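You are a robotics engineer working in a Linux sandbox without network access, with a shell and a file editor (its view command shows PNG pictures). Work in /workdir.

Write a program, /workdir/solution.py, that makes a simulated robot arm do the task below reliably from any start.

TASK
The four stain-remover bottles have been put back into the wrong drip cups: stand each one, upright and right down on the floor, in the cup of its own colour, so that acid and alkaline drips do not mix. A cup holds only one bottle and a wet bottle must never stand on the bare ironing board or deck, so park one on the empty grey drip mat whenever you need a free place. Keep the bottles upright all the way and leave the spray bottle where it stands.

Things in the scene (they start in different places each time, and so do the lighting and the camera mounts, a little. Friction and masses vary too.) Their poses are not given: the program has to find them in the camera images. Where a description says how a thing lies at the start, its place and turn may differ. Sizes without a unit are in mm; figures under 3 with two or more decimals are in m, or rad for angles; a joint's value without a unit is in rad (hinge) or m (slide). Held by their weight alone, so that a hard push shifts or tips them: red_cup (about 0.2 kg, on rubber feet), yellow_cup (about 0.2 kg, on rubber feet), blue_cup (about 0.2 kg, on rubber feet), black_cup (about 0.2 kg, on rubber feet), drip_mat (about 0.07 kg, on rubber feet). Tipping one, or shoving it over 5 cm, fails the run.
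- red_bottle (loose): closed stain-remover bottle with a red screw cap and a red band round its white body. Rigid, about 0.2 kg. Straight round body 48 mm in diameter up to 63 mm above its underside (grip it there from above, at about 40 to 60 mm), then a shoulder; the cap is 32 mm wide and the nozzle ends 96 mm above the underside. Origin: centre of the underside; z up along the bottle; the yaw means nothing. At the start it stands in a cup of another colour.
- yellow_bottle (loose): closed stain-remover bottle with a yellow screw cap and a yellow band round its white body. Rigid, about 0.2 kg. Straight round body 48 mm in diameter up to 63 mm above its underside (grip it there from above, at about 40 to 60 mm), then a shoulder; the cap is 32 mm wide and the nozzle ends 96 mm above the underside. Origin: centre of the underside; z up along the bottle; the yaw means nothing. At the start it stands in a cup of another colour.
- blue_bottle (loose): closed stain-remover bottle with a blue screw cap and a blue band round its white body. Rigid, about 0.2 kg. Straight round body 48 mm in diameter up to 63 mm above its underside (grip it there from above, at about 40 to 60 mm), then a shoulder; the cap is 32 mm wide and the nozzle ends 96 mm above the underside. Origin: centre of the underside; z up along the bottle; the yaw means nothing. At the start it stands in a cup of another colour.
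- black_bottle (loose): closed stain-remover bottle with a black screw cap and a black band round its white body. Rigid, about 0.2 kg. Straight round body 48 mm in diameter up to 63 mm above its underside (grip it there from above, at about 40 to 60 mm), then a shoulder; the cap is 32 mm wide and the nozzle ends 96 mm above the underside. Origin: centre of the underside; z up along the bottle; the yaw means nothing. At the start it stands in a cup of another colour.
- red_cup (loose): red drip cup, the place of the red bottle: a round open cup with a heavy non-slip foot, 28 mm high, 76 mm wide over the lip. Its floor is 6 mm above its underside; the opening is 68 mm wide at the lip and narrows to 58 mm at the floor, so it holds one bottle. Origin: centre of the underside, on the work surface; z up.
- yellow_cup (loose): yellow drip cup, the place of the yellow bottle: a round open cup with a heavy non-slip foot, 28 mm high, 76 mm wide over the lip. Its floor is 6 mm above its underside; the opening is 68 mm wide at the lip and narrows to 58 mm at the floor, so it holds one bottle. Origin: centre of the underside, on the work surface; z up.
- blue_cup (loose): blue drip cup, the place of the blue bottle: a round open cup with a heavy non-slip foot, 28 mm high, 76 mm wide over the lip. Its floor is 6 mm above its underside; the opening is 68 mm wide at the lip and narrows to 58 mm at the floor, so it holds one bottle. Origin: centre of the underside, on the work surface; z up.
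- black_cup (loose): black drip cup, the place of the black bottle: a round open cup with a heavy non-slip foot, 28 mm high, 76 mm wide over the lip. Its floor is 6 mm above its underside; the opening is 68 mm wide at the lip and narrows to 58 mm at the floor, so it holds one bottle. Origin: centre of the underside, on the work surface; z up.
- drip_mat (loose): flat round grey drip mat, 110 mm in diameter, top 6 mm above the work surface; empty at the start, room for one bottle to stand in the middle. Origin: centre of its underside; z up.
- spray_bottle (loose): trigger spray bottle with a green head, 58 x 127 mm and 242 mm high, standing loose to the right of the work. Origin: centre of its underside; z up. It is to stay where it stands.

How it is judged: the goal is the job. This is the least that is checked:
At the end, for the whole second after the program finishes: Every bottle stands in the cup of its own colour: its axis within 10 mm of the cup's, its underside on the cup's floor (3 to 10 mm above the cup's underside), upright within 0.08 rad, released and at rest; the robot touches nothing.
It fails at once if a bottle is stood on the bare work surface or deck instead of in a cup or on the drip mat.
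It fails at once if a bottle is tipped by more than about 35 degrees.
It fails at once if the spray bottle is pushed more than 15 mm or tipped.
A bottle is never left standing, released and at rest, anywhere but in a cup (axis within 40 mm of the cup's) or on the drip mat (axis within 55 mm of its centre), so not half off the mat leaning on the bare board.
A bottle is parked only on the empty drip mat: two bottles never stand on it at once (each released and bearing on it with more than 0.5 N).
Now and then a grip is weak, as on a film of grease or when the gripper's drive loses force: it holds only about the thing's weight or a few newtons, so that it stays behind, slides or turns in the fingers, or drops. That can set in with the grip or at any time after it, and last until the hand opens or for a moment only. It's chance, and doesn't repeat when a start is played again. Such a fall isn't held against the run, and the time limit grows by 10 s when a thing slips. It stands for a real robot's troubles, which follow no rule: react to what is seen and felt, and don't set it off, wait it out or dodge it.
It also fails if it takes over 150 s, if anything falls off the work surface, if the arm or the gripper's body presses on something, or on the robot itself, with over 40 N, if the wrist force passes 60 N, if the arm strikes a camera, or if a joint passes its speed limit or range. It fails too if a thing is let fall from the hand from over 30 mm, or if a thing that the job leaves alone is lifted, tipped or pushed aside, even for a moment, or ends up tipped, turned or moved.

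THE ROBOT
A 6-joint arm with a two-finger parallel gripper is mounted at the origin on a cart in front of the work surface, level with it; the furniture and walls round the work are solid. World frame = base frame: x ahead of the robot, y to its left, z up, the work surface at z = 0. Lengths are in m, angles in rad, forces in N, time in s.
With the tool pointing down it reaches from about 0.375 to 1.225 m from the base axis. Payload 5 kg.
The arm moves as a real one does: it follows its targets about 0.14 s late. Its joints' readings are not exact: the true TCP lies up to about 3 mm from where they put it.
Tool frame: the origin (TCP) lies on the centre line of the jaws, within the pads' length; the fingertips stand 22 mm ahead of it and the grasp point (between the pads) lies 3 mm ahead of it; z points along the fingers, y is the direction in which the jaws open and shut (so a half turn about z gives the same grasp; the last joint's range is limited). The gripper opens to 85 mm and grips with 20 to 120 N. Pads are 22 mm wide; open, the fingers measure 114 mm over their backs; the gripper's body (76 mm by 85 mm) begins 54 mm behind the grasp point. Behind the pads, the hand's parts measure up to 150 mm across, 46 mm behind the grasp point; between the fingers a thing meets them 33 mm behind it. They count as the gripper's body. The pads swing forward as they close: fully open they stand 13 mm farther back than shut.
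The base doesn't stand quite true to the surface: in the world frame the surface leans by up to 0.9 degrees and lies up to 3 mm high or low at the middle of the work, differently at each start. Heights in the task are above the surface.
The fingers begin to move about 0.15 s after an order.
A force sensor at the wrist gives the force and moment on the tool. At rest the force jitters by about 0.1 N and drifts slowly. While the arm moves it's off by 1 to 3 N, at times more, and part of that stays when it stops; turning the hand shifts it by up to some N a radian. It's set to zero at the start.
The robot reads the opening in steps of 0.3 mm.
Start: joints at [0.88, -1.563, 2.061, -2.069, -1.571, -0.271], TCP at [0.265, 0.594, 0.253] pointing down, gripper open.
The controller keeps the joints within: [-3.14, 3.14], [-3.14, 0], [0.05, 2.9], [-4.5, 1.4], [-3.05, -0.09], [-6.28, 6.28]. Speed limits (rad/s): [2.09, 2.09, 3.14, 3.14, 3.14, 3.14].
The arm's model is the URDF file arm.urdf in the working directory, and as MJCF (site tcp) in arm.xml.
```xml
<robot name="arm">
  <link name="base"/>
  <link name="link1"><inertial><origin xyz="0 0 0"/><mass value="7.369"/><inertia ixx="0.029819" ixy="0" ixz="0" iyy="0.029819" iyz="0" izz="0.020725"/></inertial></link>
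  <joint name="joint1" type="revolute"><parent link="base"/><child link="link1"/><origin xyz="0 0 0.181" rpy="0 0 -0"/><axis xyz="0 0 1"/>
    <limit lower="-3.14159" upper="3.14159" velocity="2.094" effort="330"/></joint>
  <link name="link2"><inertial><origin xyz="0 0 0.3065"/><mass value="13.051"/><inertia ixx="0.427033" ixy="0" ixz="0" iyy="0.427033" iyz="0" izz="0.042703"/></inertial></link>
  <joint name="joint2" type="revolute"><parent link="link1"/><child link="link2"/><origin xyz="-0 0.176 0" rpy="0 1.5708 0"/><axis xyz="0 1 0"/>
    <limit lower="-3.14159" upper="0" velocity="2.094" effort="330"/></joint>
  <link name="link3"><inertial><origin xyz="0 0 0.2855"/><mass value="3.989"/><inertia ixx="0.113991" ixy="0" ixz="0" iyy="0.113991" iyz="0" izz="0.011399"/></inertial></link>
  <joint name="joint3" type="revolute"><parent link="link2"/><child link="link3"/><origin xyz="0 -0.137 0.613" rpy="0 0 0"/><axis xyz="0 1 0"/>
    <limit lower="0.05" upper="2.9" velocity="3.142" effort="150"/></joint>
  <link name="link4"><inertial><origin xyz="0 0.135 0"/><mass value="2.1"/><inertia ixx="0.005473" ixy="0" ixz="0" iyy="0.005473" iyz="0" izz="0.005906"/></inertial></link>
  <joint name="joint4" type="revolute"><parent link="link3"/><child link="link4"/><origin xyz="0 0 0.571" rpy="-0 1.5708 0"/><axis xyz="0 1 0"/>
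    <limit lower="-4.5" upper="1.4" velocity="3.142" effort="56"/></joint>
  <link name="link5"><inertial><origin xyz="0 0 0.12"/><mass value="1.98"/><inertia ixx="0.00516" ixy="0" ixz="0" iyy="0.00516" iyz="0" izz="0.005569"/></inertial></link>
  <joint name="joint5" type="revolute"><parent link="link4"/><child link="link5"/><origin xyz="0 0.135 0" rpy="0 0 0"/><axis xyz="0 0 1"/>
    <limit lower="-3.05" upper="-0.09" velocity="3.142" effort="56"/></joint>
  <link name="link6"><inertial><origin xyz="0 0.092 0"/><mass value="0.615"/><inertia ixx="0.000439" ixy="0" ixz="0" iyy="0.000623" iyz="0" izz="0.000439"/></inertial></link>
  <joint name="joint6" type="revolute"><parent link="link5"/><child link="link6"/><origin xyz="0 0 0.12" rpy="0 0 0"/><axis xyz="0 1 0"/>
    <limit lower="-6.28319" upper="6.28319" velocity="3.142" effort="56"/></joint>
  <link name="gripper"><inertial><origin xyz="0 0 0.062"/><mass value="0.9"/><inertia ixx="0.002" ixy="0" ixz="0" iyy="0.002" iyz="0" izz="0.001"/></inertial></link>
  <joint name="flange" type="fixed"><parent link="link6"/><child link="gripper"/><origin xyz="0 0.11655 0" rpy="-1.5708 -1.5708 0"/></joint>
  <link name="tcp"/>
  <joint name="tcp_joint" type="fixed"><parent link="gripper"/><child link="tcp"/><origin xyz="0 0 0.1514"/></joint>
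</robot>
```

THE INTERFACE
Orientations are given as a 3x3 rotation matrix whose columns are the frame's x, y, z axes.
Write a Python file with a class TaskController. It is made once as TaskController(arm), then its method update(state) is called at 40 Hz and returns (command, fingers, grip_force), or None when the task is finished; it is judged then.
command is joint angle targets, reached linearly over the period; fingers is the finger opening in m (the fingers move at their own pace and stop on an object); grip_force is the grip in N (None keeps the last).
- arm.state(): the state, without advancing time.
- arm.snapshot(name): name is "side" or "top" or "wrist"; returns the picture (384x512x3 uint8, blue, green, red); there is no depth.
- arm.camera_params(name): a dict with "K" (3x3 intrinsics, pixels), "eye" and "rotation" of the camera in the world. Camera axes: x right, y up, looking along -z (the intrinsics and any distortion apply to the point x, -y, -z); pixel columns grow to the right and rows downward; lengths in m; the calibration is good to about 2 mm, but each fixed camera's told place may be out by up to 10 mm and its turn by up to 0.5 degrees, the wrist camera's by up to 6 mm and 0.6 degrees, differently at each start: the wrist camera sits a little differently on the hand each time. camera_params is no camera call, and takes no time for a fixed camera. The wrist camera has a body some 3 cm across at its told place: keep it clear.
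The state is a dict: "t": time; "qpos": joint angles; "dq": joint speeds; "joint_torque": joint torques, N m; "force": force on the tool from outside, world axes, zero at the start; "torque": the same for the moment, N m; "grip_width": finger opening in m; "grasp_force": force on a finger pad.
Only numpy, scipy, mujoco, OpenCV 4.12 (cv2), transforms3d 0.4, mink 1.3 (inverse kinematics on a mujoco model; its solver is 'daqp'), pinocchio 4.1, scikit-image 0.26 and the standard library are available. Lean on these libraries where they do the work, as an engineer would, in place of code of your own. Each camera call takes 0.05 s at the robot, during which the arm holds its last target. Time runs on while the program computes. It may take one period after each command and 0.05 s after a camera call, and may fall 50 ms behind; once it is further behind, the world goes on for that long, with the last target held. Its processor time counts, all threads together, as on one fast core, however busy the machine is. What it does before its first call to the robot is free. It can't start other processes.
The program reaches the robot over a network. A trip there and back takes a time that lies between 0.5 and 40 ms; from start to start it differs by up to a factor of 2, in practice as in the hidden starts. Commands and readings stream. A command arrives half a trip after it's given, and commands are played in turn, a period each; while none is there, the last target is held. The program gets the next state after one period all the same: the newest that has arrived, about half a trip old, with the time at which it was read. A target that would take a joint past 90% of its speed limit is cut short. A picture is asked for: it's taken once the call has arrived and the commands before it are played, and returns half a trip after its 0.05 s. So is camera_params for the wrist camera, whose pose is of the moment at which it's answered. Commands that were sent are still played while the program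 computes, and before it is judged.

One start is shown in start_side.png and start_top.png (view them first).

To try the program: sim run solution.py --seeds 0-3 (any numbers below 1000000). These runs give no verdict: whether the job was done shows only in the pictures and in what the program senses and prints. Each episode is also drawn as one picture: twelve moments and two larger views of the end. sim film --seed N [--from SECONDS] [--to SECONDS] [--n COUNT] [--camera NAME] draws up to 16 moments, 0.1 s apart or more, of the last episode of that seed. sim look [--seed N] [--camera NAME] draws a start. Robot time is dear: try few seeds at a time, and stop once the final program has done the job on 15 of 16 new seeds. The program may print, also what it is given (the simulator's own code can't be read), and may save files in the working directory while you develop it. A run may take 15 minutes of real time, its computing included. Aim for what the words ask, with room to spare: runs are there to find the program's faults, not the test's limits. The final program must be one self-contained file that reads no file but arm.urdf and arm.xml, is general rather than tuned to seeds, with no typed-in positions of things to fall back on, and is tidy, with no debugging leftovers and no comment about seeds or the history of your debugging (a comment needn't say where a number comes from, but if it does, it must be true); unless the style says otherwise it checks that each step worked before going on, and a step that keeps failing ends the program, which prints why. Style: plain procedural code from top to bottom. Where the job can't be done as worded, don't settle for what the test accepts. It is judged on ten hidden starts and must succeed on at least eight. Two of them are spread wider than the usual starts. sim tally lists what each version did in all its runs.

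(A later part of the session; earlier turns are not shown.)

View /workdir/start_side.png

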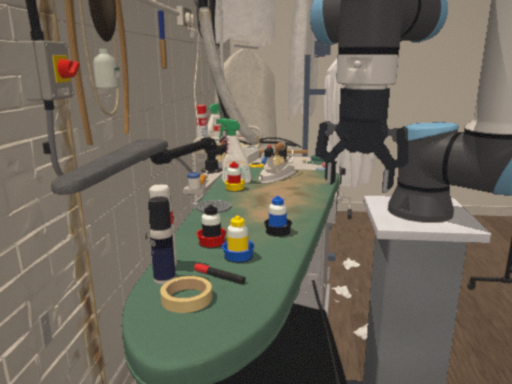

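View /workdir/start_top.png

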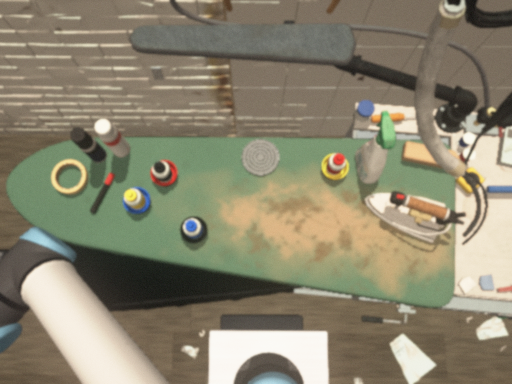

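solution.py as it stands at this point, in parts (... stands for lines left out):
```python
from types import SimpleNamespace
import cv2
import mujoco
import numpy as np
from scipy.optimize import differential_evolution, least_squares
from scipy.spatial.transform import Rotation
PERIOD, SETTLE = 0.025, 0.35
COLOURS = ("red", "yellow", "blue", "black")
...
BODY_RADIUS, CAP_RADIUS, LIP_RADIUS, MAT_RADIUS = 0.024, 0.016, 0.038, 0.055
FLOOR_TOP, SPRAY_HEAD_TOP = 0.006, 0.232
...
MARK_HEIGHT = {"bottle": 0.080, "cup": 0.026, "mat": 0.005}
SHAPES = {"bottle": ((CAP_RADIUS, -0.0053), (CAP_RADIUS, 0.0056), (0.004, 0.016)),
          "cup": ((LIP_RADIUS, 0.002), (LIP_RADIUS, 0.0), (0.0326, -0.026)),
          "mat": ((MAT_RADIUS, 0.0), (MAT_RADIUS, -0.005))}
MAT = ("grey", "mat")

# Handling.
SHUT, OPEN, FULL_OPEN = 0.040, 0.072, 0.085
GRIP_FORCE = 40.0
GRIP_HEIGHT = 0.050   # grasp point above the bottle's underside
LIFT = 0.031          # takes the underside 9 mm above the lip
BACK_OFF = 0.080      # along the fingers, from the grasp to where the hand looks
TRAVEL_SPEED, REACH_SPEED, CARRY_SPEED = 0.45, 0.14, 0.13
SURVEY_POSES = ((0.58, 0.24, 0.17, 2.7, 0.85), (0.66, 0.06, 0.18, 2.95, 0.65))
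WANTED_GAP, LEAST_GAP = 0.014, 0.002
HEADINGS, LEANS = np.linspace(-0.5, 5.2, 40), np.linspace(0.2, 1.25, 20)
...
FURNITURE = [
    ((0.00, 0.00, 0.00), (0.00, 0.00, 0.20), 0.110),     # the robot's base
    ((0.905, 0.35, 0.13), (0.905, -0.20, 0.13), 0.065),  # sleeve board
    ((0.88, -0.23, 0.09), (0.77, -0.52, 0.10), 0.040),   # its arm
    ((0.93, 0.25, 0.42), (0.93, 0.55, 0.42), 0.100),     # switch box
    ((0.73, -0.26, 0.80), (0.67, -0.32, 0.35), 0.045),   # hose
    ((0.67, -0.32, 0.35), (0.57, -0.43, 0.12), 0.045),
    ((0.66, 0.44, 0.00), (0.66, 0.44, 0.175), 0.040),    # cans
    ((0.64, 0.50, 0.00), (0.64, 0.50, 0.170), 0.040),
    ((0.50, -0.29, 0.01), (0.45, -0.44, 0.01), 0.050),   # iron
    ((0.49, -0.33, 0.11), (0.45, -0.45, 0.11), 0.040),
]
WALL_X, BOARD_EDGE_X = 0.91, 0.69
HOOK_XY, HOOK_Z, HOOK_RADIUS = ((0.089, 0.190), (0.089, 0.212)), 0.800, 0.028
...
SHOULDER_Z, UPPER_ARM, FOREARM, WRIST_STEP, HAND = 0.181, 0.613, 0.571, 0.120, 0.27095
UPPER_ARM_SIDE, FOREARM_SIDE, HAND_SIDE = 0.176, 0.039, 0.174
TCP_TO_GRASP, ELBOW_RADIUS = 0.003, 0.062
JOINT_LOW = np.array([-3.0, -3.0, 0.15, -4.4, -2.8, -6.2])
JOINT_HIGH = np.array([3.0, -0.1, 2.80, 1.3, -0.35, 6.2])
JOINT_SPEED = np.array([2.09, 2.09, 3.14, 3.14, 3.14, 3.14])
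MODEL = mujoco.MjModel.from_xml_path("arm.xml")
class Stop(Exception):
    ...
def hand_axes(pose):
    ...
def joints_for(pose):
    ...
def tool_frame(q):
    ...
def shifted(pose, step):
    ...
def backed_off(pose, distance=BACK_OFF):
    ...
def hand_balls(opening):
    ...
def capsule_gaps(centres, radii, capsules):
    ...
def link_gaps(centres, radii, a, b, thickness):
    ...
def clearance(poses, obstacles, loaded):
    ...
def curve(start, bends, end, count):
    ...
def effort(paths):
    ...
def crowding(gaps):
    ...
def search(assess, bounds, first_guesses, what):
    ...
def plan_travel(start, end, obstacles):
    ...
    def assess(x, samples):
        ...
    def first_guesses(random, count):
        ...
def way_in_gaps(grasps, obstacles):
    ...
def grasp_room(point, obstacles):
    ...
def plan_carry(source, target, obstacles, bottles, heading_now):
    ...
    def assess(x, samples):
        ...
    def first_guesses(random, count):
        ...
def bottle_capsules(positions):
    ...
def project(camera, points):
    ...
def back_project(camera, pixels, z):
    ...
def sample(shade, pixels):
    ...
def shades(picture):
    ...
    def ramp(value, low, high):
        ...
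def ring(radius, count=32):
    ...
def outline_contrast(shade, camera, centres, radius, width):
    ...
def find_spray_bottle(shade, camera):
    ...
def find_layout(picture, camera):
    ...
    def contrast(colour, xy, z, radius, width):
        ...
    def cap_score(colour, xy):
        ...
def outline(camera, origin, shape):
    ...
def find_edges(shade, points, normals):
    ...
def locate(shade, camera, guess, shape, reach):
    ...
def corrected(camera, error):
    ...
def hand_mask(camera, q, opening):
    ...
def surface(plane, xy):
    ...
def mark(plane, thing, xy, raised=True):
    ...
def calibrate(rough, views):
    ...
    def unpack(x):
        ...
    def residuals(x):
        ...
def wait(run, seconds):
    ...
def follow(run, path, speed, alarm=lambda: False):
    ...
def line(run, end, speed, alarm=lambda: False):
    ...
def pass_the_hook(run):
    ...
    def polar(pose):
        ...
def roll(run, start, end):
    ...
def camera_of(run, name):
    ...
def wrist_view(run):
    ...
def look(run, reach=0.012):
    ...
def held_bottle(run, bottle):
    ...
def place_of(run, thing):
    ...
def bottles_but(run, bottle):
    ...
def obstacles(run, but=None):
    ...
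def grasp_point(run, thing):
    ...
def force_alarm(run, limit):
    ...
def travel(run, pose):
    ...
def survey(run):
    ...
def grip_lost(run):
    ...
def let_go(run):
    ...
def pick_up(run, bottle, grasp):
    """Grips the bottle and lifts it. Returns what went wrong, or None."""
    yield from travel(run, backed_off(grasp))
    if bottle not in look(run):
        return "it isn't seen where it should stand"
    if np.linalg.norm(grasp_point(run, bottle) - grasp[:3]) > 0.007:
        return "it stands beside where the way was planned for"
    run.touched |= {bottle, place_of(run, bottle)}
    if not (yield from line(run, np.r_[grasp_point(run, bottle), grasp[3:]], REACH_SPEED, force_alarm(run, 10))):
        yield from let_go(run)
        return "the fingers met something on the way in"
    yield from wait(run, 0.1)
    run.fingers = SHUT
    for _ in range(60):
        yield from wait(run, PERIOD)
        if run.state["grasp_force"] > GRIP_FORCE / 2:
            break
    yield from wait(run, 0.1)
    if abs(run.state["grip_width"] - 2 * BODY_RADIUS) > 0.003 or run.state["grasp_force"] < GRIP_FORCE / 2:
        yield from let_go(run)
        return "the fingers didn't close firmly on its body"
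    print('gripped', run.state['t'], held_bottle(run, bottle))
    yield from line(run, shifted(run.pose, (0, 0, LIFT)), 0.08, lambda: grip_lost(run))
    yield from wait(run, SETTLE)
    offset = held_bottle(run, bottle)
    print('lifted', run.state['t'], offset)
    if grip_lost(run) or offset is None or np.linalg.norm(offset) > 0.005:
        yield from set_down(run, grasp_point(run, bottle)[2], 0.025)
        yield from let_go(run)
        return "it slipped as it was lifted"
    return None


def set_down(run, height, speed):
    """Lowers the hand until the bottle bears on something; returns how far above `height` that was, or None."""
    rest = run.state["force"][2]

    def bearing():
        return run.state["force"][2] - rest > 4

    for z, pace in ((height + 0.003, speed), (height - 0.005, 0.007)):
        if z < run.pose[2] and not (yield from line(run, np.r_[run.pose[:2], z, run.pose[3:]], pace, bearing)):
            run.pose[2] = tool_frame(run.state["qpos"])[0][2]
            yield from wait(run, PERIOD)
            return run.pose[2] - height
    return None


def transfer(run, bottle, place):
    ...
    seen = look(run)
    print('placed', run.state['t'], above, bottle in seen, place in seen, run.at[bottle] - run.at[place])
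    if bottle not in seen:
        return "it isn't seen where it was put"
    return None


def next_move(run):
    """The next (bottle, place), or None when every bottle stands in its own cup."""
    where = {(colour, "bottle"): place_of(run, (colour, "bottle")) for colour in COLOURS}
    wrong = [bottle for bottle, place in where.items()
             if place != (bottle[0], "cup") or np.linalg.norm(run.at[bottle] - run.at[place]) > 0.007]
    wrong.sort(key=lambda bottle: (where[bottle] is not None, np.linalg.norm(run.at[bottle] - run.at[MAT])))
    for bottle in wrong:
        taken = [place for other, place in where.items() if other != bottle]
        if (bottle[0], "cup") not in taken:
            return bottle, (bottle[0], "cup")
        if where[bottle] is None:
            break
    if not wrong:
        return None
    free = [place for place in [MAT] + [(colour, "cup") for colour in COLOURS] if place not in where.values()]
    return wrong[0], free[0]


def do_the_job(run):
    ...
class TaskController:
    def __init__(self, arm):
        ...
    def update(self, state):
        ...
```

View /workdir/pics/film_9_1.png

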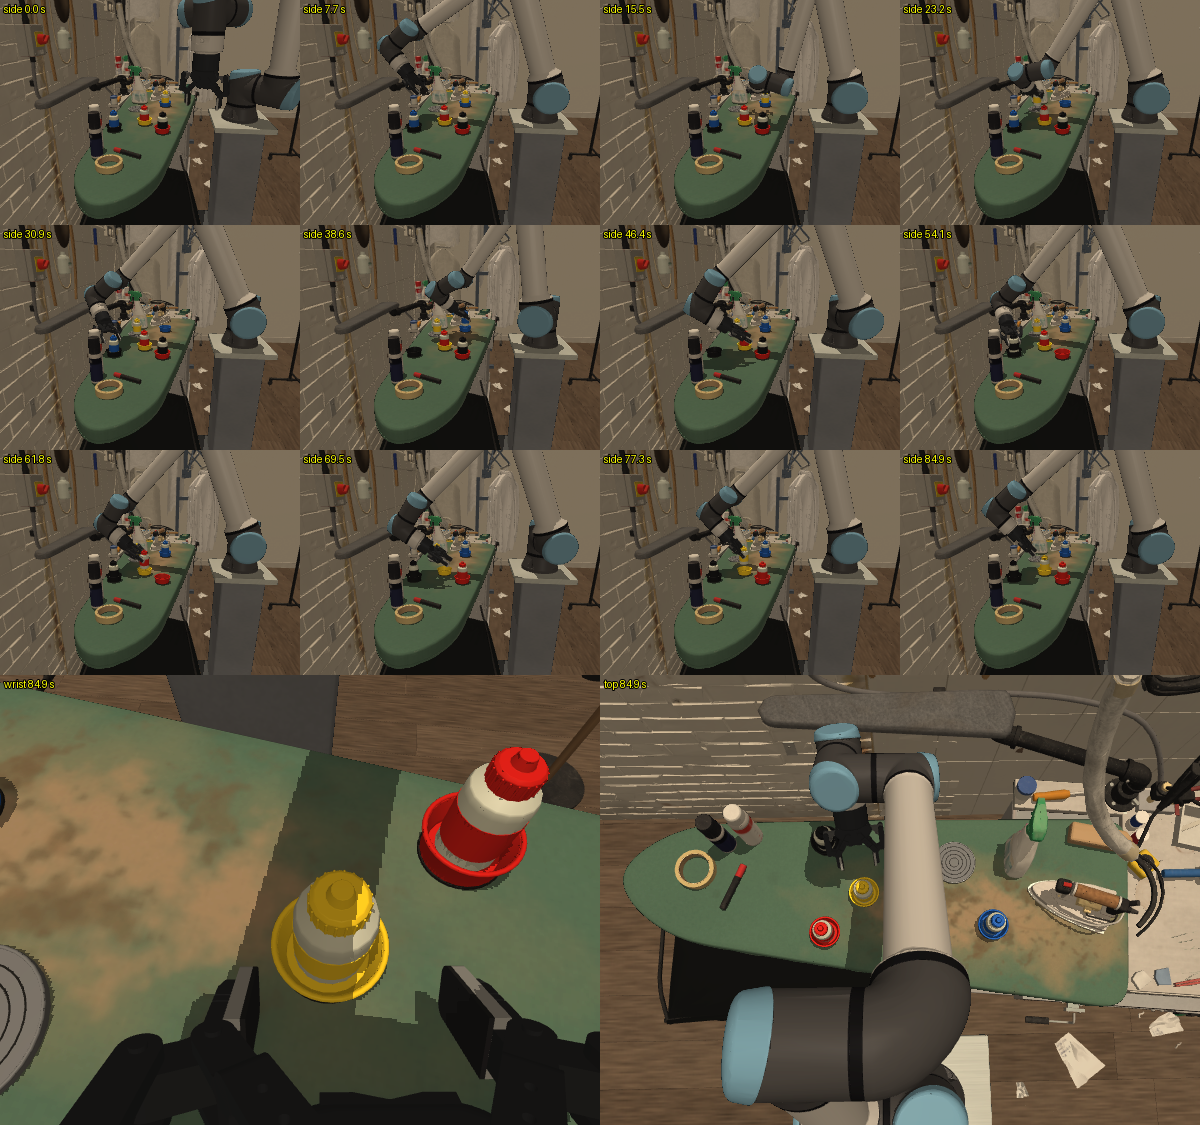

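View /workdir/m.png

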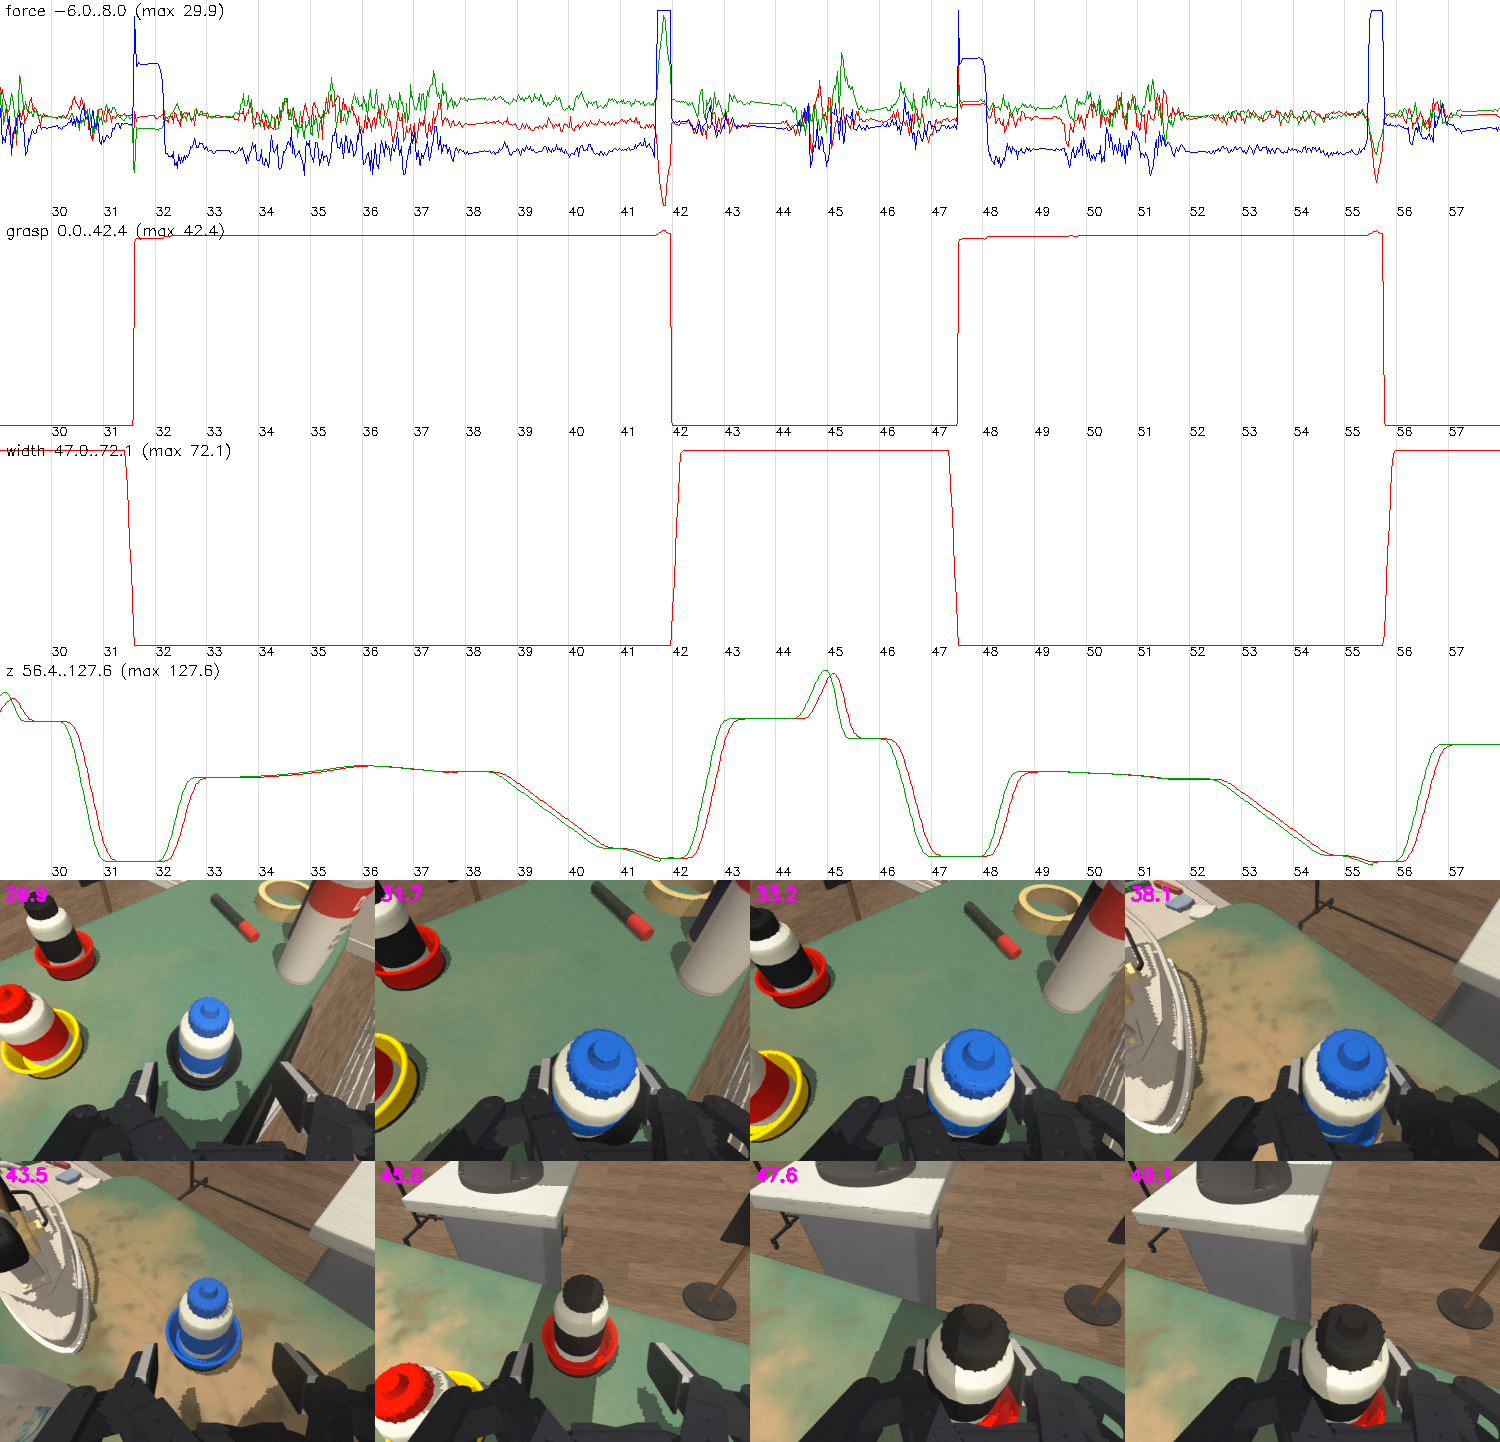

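```bash
cd /workdir; python - <<'E'
s=open('part_task.py').read()
a=s.index("def set_down"); b=s.index("def next_move")
s=s[:a]+'''def set_down(run, height):
    """Lowers the hand until the bottle bears on something, which is expected at `height`.
    Returns how far above that it happened, or None if nothing was felt."""
    rest = run.state["force"][2]
    while run.pose[2] > height - 0.005:
        if run.state["force"][2] - rest > 3:
            run.pose[2] = tool_frame(run.state["qpos"])[0][2] + 0.0002
            return run.pose[2] - height
        run.pose[2] -= PERIOD * (0.013 if run.pose[2] > height + 0.002 else 0.005)
        yield from wait(run, PERIOD)
    return None


def carry(run, bottle, path):
    """Follows the path with the bottle. Returns where it then sits in the hand, or None if it fell."""
    yield from follow(run, path, CARRY_SPEED, lambda: grip_lost(run))
    yield from wait(run, SETTLE)
    run.at[bottle] = run.pose[:2].copy()
    return None if grip_lost(run) else held_bottle(run, bottle)


def transfer(run, bottle, place):
    """Moves one bottle to a free place. Returns what went wrong, or None."""
    path = plan_carry(grasp_point(run, bottle), grasp_point(run, place), obstacles(run, bottle), bottles_but(run, bottle), run.pose[3])
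    print('plan', run.state['t'], bottle, place, np.degrees([path[0, 4], path[0, 3], path[-1, 3]]), path[:, 2].max())
    trouble = yield from pick_up(run, bottle, shifted(path[0], (0, 0, -LIFT)))
    if trouble:
        return trouble
    path[:, :3] += np.linspace(run.pose[:3] - path[0, :3], grasp_point(run, place) + (0, 0, LIFT) - path[-1, :3], len(path))
    run.touched.add(place)

    # Stop short of the place: a bottle that has slid down in the fingers must be raised to clear the lip.
    short = max(1, np.sum(np.linalg.norm(path[:, :2] - path[-1, :2], axis=1) > 0.07))
    offset = yield from carry(run, bottle, path[:short + 1])
    print('short', run.state['t'], offset)
    if offset is not None:
        rest = path[short:]
        if offset[2] < -0.004:
            for rise in np.linspace(-offset[2] - 0.002, 0, 6):
                rest = shifted(path[short:], (0, 0, rise))
                if clearance(rest, obstacles(run, bottle), True).min() > -0.003:
                    break
            yield from line(run, rest[0], 0.08)
        offset = yield from carry(run, bottle, rest)
        print('arrived', run.state['t'], offset)
    if offset is None:
        yield from let_go(run)
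        look(run, 0.04)
        return "it fell out of the fingers"

    above = yield from set_down(run, grasp_point(run, place)[2] - offset[2])
    yield from let_go(run)
    seen = look(run)
    print('placed', run.state['t'], above, bottle in seen, place in seen, run.at[bottle] - run.at[place])
    if bottle not in seen:
        return "it isn't seen where it was put"
    return None


'''+s[b:]
s=s.replace("set_down(run, grasp_point(run, bottle)[2], 0.025)","set_down(run, grasp_point(run, bottle)[2] - (0 if offset is None else offset[2]))")
s=s.replace("    print('gripped', run.state['t'], held_bottle(run, bottle))\n","")
open('part_task.py','w').write(s)
E
sed -i 's/GRIP_FORCE = 40.0/GRIP_FORCE = 35.0/' part_plan.py
cat > build.sh <<'E'
cat part_plan.py part_see.py part_wrist.py part_move.py part_task.py > solution.py; cat solution.py part_log.py > dev.py
E
sh build.sh; sim run dev.py --seeds 5-8
```

```text
seed 5: ran (62.53 s, 3.77 s of it while the program computed)
  peaks (forces smoothed over 0.04 s; joint_speed as a share of its limit): {'wrist_N': 12.3, 'joint_speed': 0.64}
  printed:
    logs/225292.pk
    plan 13.0083 ('red', 'bottle') ('grey', 'mat') [ 49.529  162.3945 154.1333] 0.08957023662618697
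    lifted 17.3417 [-0.0011  0.0008 -0.002 ]
    short 19.2667 [-0.001  0.001 -0.002]
    arrived 20.875 [-0.0006  0.0006 -0.001 ]
    placed 25.8083 -0.0013063129202384033 True True [0.0003 0.0004]
     25.8 s  red bottle to the grey mat: done
    plan 25.8083 ('black', 'bottle') ('black', 'cup') [ 29.081  159.1511 170.0902] 0.0905333825556454
    lifted 30.5417 None
     35.2 s  black bottle to the black cup: it slipped as it was lifted
    plan 35.2 ('black', 'bottle') ('black', 'cup') [ 29.6427 159.9124 159.1794] 0.09002785245140711
    lifted 39.2417 [-0.0002  0.0005 -0.002 ]
    short 41.5 None
     43.5 s  black bottle to the black cup: it fell out of the fingers
    plan 43.45 ('black', 'bottle') ('black', 'cup') [ 29.8581 153.6198 157.9758] 0.09007752260227173
    lifted 47.75 None
     52.4 s  black bottle to the black cup: it slipped as it was lifted
    plan 52.4 ('black', 'bottle') ('black', 'cup') [ 29.1372 156.4143 171.461 ] 0.09012572420788685
    lifted 56.5333 None
     61.2 s  black bottle to the black cup: it slipped as it was lifted
    Stopped: four tries in a row failed, the last because it slipped as it was lifted.
    calib [-0.0014 -0.0037  0.002  -0.0025  0.0006  0.0125] [0.0024 0.0003 0.0131]
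seed 6: ran (82.17 s, 5.49 s of it while the program computed)
  peaks (forces smoothed over 0.04 s; joint_speed as a share of its limit): {'wrist_N': 13.58, 'joint_speed': 0.64}
  printed:
    logs/245403.pk
    plan 13.0583 ('red', 'bottle') ('grey', 'mat') [ 44.2937 168.1072 189.7472] 0.09029328199737495
    lifted 17.3667 [0.     0.0009 0.    ]
    short 19.3417 [-0.0001  0.0007  0.    ]
    arrived 20.9417 [-0.0007  0.0009 -0.001 ]
    placed 25.5667 0.0001769658605029062 True True [-0.0002  0.0015]
     25.6 s  red bottle to the grey mat: done
    plan 25.5667 ('yellow', 'bottle') ('yellow', 'cup') [ 34.4743 189.7543 188.7507] 0.0909855001324882
    lifted 30.7667 [-0.0006  0.0008 -0.002 ]
    short 32.7083 [-0.0005  0.0008 -0.002 ]
    arrived 34.3167 [-0.0007  0.0011 -0.003 ]
    placed 39.2333 -0.0019380180232256364 True True [-0.0009  0.0016]
     39.2 s  yellow bottle to the yellow cup: done
    plan 39.2333 ('blue', 'bottle') ('blue', 'cup') [ 48.1526 172.763  202.5582] 0.09125859003478877
    lifted 44.0667 [0.0004 0.0008 0.    ]
    short 46.0917 [0.     0.0008 0.    ]
    arrived 47.7167 [0.     0.0008 0.    ]
    placed 52.6917 -0.001197482504719613 True True [0.0007 0.0009]
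     52.7 s  blue bottle to the blue cup: done
    plan 52.6917 ('black', 'bottle') ('black', 'cup') [61.8193 71.6431 91.3418] 0.09632496527534638
    lifted 58.275 [ 0.0001 -0.0003  0.    ]
    short 59.7417 [ 0.0002 -0.0003  0.    ]
    arrived 61.3167 [ 0.0003 -0.0003  0.    ]
    placed 65.875 0.0008641106126491271 True True [0.0017 0.0017]
     65.9 s  black bottle to the black cup: done
    plan 65.875 ('red', 'bottle') ('red', 'cup') [ 64.8736 132.615   47.5026] 0.12462169905551117
    lifted 71.075 [ 0.0014 -0.0017  0.002 ]
    short 74.3833 [-0.001 -0.002  0.002]
    arrived 76.175 [-0.0016 -0.0015  0.002 ]
    placed 80.7583 0.0015734666652548676 True True [-0.0008  0.0001]
     80.8 s  red bottle to the red cup: done
    Every bottle stands in the cup of its own colour.
    calib [-0.0025  0.0014 -0.0028  0.0018 -0.0024  0.0054] [ 0.0046 -0.001   0.0004]
seed 7: ran (82.36 s, 5.36 s of it while the program computed)
  peaks (forces smoothed over 0.04 s; joint_speed as a share of its limit): {'wrist_N': 16.01, 'joint_speed': 0.64}
  printed:
    logs/237271.pk
    plan 13.1583 ('black', 'bottle') ('grey', 'mat') [ 43.5404 165.6954 154.8139] 0.09072218642397653
    lifted 17.7667 [-0.      0.0006  0.    ]
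    short 19.3167 [0.0001 0.0008 0.    ]
    arrived 20.9667 [0.0001 0.0008 0.    ]
    placed 25.6 0.0009543299785733164 True True [-0.0003 -0.0013]
     25.6 s  black bottle to the grey mat: done
    plan 25.6 ('red', 'bottle') ('red', 'cup') [ 50.1511 170.4058 208.3077] 0.09364876739481791
    lifted 30.525 [-0.0009  0.0004 -0.001 ]
    short 32.025 [-0.0009  0.0001 -0.001 ]
    arrived 33.7 [-0.0009 -0.0002 -0.001 ]
    placed 38.35 0.0002580695833774502 True True [-0.001   0.0022]
     38.4 s  red bottle to the red cup: done
    plan 38.35 ('yellow', 'bottle') ('yellow', 'cup') [ 50.5699 219.9248 173.4377] 0.08983875545408732
    lifted 43.4917 [-0.0017 -0.0009 -0.002 ]
    short 45.725 [-0.0015  0.0001 -0.001 ]
    arrived 47.3833 [-0.0014  0.0004 -0.001 ]
    placed 52.1083 3.24323081206182e-05 True True [-0.0032 -0.0013]
     52.1 s  yellow bottle to the yellow cup: done
    plan 52.1083 ('blue', 'bottle') ('blue', 'cup') [ 32.2535 170.6129 159.5723] 0.09148928833442335
    lifted 57.0 [-0.0002  0.0007 -0.003 ]
    short 59.2333 [ 0.      0.0006 -0.002 ]
    arrived 60.8417 [-0.0001  0.0006 -0.003 ]
    placed 66.0167 -0.0028498262732701146 True True [ 0.0002 -0.    ]
     66.0 s  blue bottle to the blue cup: done
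    plan 66.0167 ('black', 'bottle') ('black', 'cup') [ 34.4548 147.8698 173.4759] 0.0939309724795125
    lifted 70.6333 [-0.0001  0.0009 -0.004 ]
    short 73.5833 [-0.0003  0.0009 -0.004 ]
    arrived 75.6167 [-0.0005  0.0006 -0.004 ]
    placed 80.9083 -0.0030983368851089654 True True [-0.0001  0.001 ]
     80.9 s  black bottle to the black cup: done
    Every bottle stands in the cup of its own colour.
    calib [ 0.0025  0.0002 -0.0012  0.0055  0.0045  0.003 ] [0.0041 0.0113 0.0149]
seed 8: ran (109.22 s, 6.66 s of it while the program computed)
  peaks (forces smoothed over 0.04 s; joint_speed as a share of its limit): {'wrist_N': 12.81, 'joint_speed': 0.64}
  printed:
    logs/230714.pk
    plan 12.95 ('red', 'bottle') ('grey', 'mat') [ 52.6725 163.0287 128.138 ] 0.08957615734169623
    lifted 17.575 [-0.      0.0005  0.    ]
    short 19.925 [0.0002 0.0005 0.    ]
    arrived 21.5333 [0.0003 0.0004 0.    ]
    placed 26.3667 -0.00041418560413958305 True True [ 0.0007 -0.    ]
     26.4 s  red bottle to the grey mat: done
    plan 26.3667 ('black', 'bottle') ('black', 'cup') [ 51.5366 180.1885 163.5881] 0.08905183929762134
    lifted 31.4083 [-0.0002  0.0005  0.    ]
    short 33.5333 [-0.0001  0.0006 -0.    ]
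    arrived 35.15 [-0.0001  0.0006  0.    ]
    placed 39.9167 -0.0001257160909329258 True True [0.0009 0.0015]
     39.9 s  black bottle to the black cup: done
    plan 39.9167 ('red', 'bottle') ('red', 'cup') [ 41.6194 143.9805 170.7063] 0.09266627826768689
    lifted 44.8833 [-0.0003  0.0015 -0.003 ]
    short 48.25 [-0.0007  0.001  -0.002 ]
    arrived 50.0083 [-0.0007  0.0011 -0.002 ]
    placed 54.675 -0.0003258261550077232 True True [-0.0023 -0.    ]
     54.7 s  red bottle to the red cup: done
    plan 54.675 ('blue', 'bottle') ('grey', 'mat') [ 52.8037 181.1922 134.1307] 0.08972433123161513
    lifted 60.0417 [-0.002   0.0005 -0.002 ]
    short 62.525 [-0.0013  0.0015 -0.002 ]
    arrived 64.0917 [-0.0009  0.0018 -0.002 ]
    placed 69.0083 -0.0017228431495634536 True True [-0.0001  0.0011]
     69.0 s  blue bottle to the grey mat: done
    plan 69.0083 ('yellow', 'bottle') ('yellow', 'cup') [ 52.1631 230.3315 189.3429] 0.09126807671523232
    lifted 74.2917 [-0.0014 -0.001  -0.002 ]
    short 78.2167 [-0.0018 -0.0002 -0.002 ]
    arrived 79.825 [-0.0017  0.0001 -0.002 ]
    placed 84.55 -0.0007287071974013543 True True [-0.0002  0.0015]
     84.5 s  yellow bottle to the yellow cup: done
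    plan 84.55 ('blue', 'bottle') ('blue', 'cup') [ 20.6179 191.444  199.8801] 0.09256021739058569
    lifted 89.4583 None
     94.1 s  blue bottle to the blue cup: it slipped as it was lifted
    plan 94.0917 ('blue', 'bottle') ('blue', 'cup') [ 20.8579 191.8553 204.0151] 0.09264031776621116
    lifted 98.175 [-0.0001  0.0012 -0.004 ]
    short 100.6583 [-0.0006  0.001  -0.004 ]
    arrived 102.675 [-0.0003  0.0011 -0.004 ]
    placed 107.8167 -0.0029148315033907385 True True [-0.0005  0.0007]
    107.8 s  blue bottle to the blue cup: done
    Every bottle stands in the cup of its own colour.
    calib [ 0.0026  0.0016 -0.0004  0.0018  0.0041  0.0135] [0.0026 0.003  0.0026]
seed 5 drawn, picture: /workdir/pics/film_13_5.png
seed 6 drawn, picture: /workdir/pics/film_13_6.png
seed 7 drawn, picture: /workdir/pics/film_13_7.png
seed 8 drawn, picture: /workdir/pics/film_13_8.png
4 run
```

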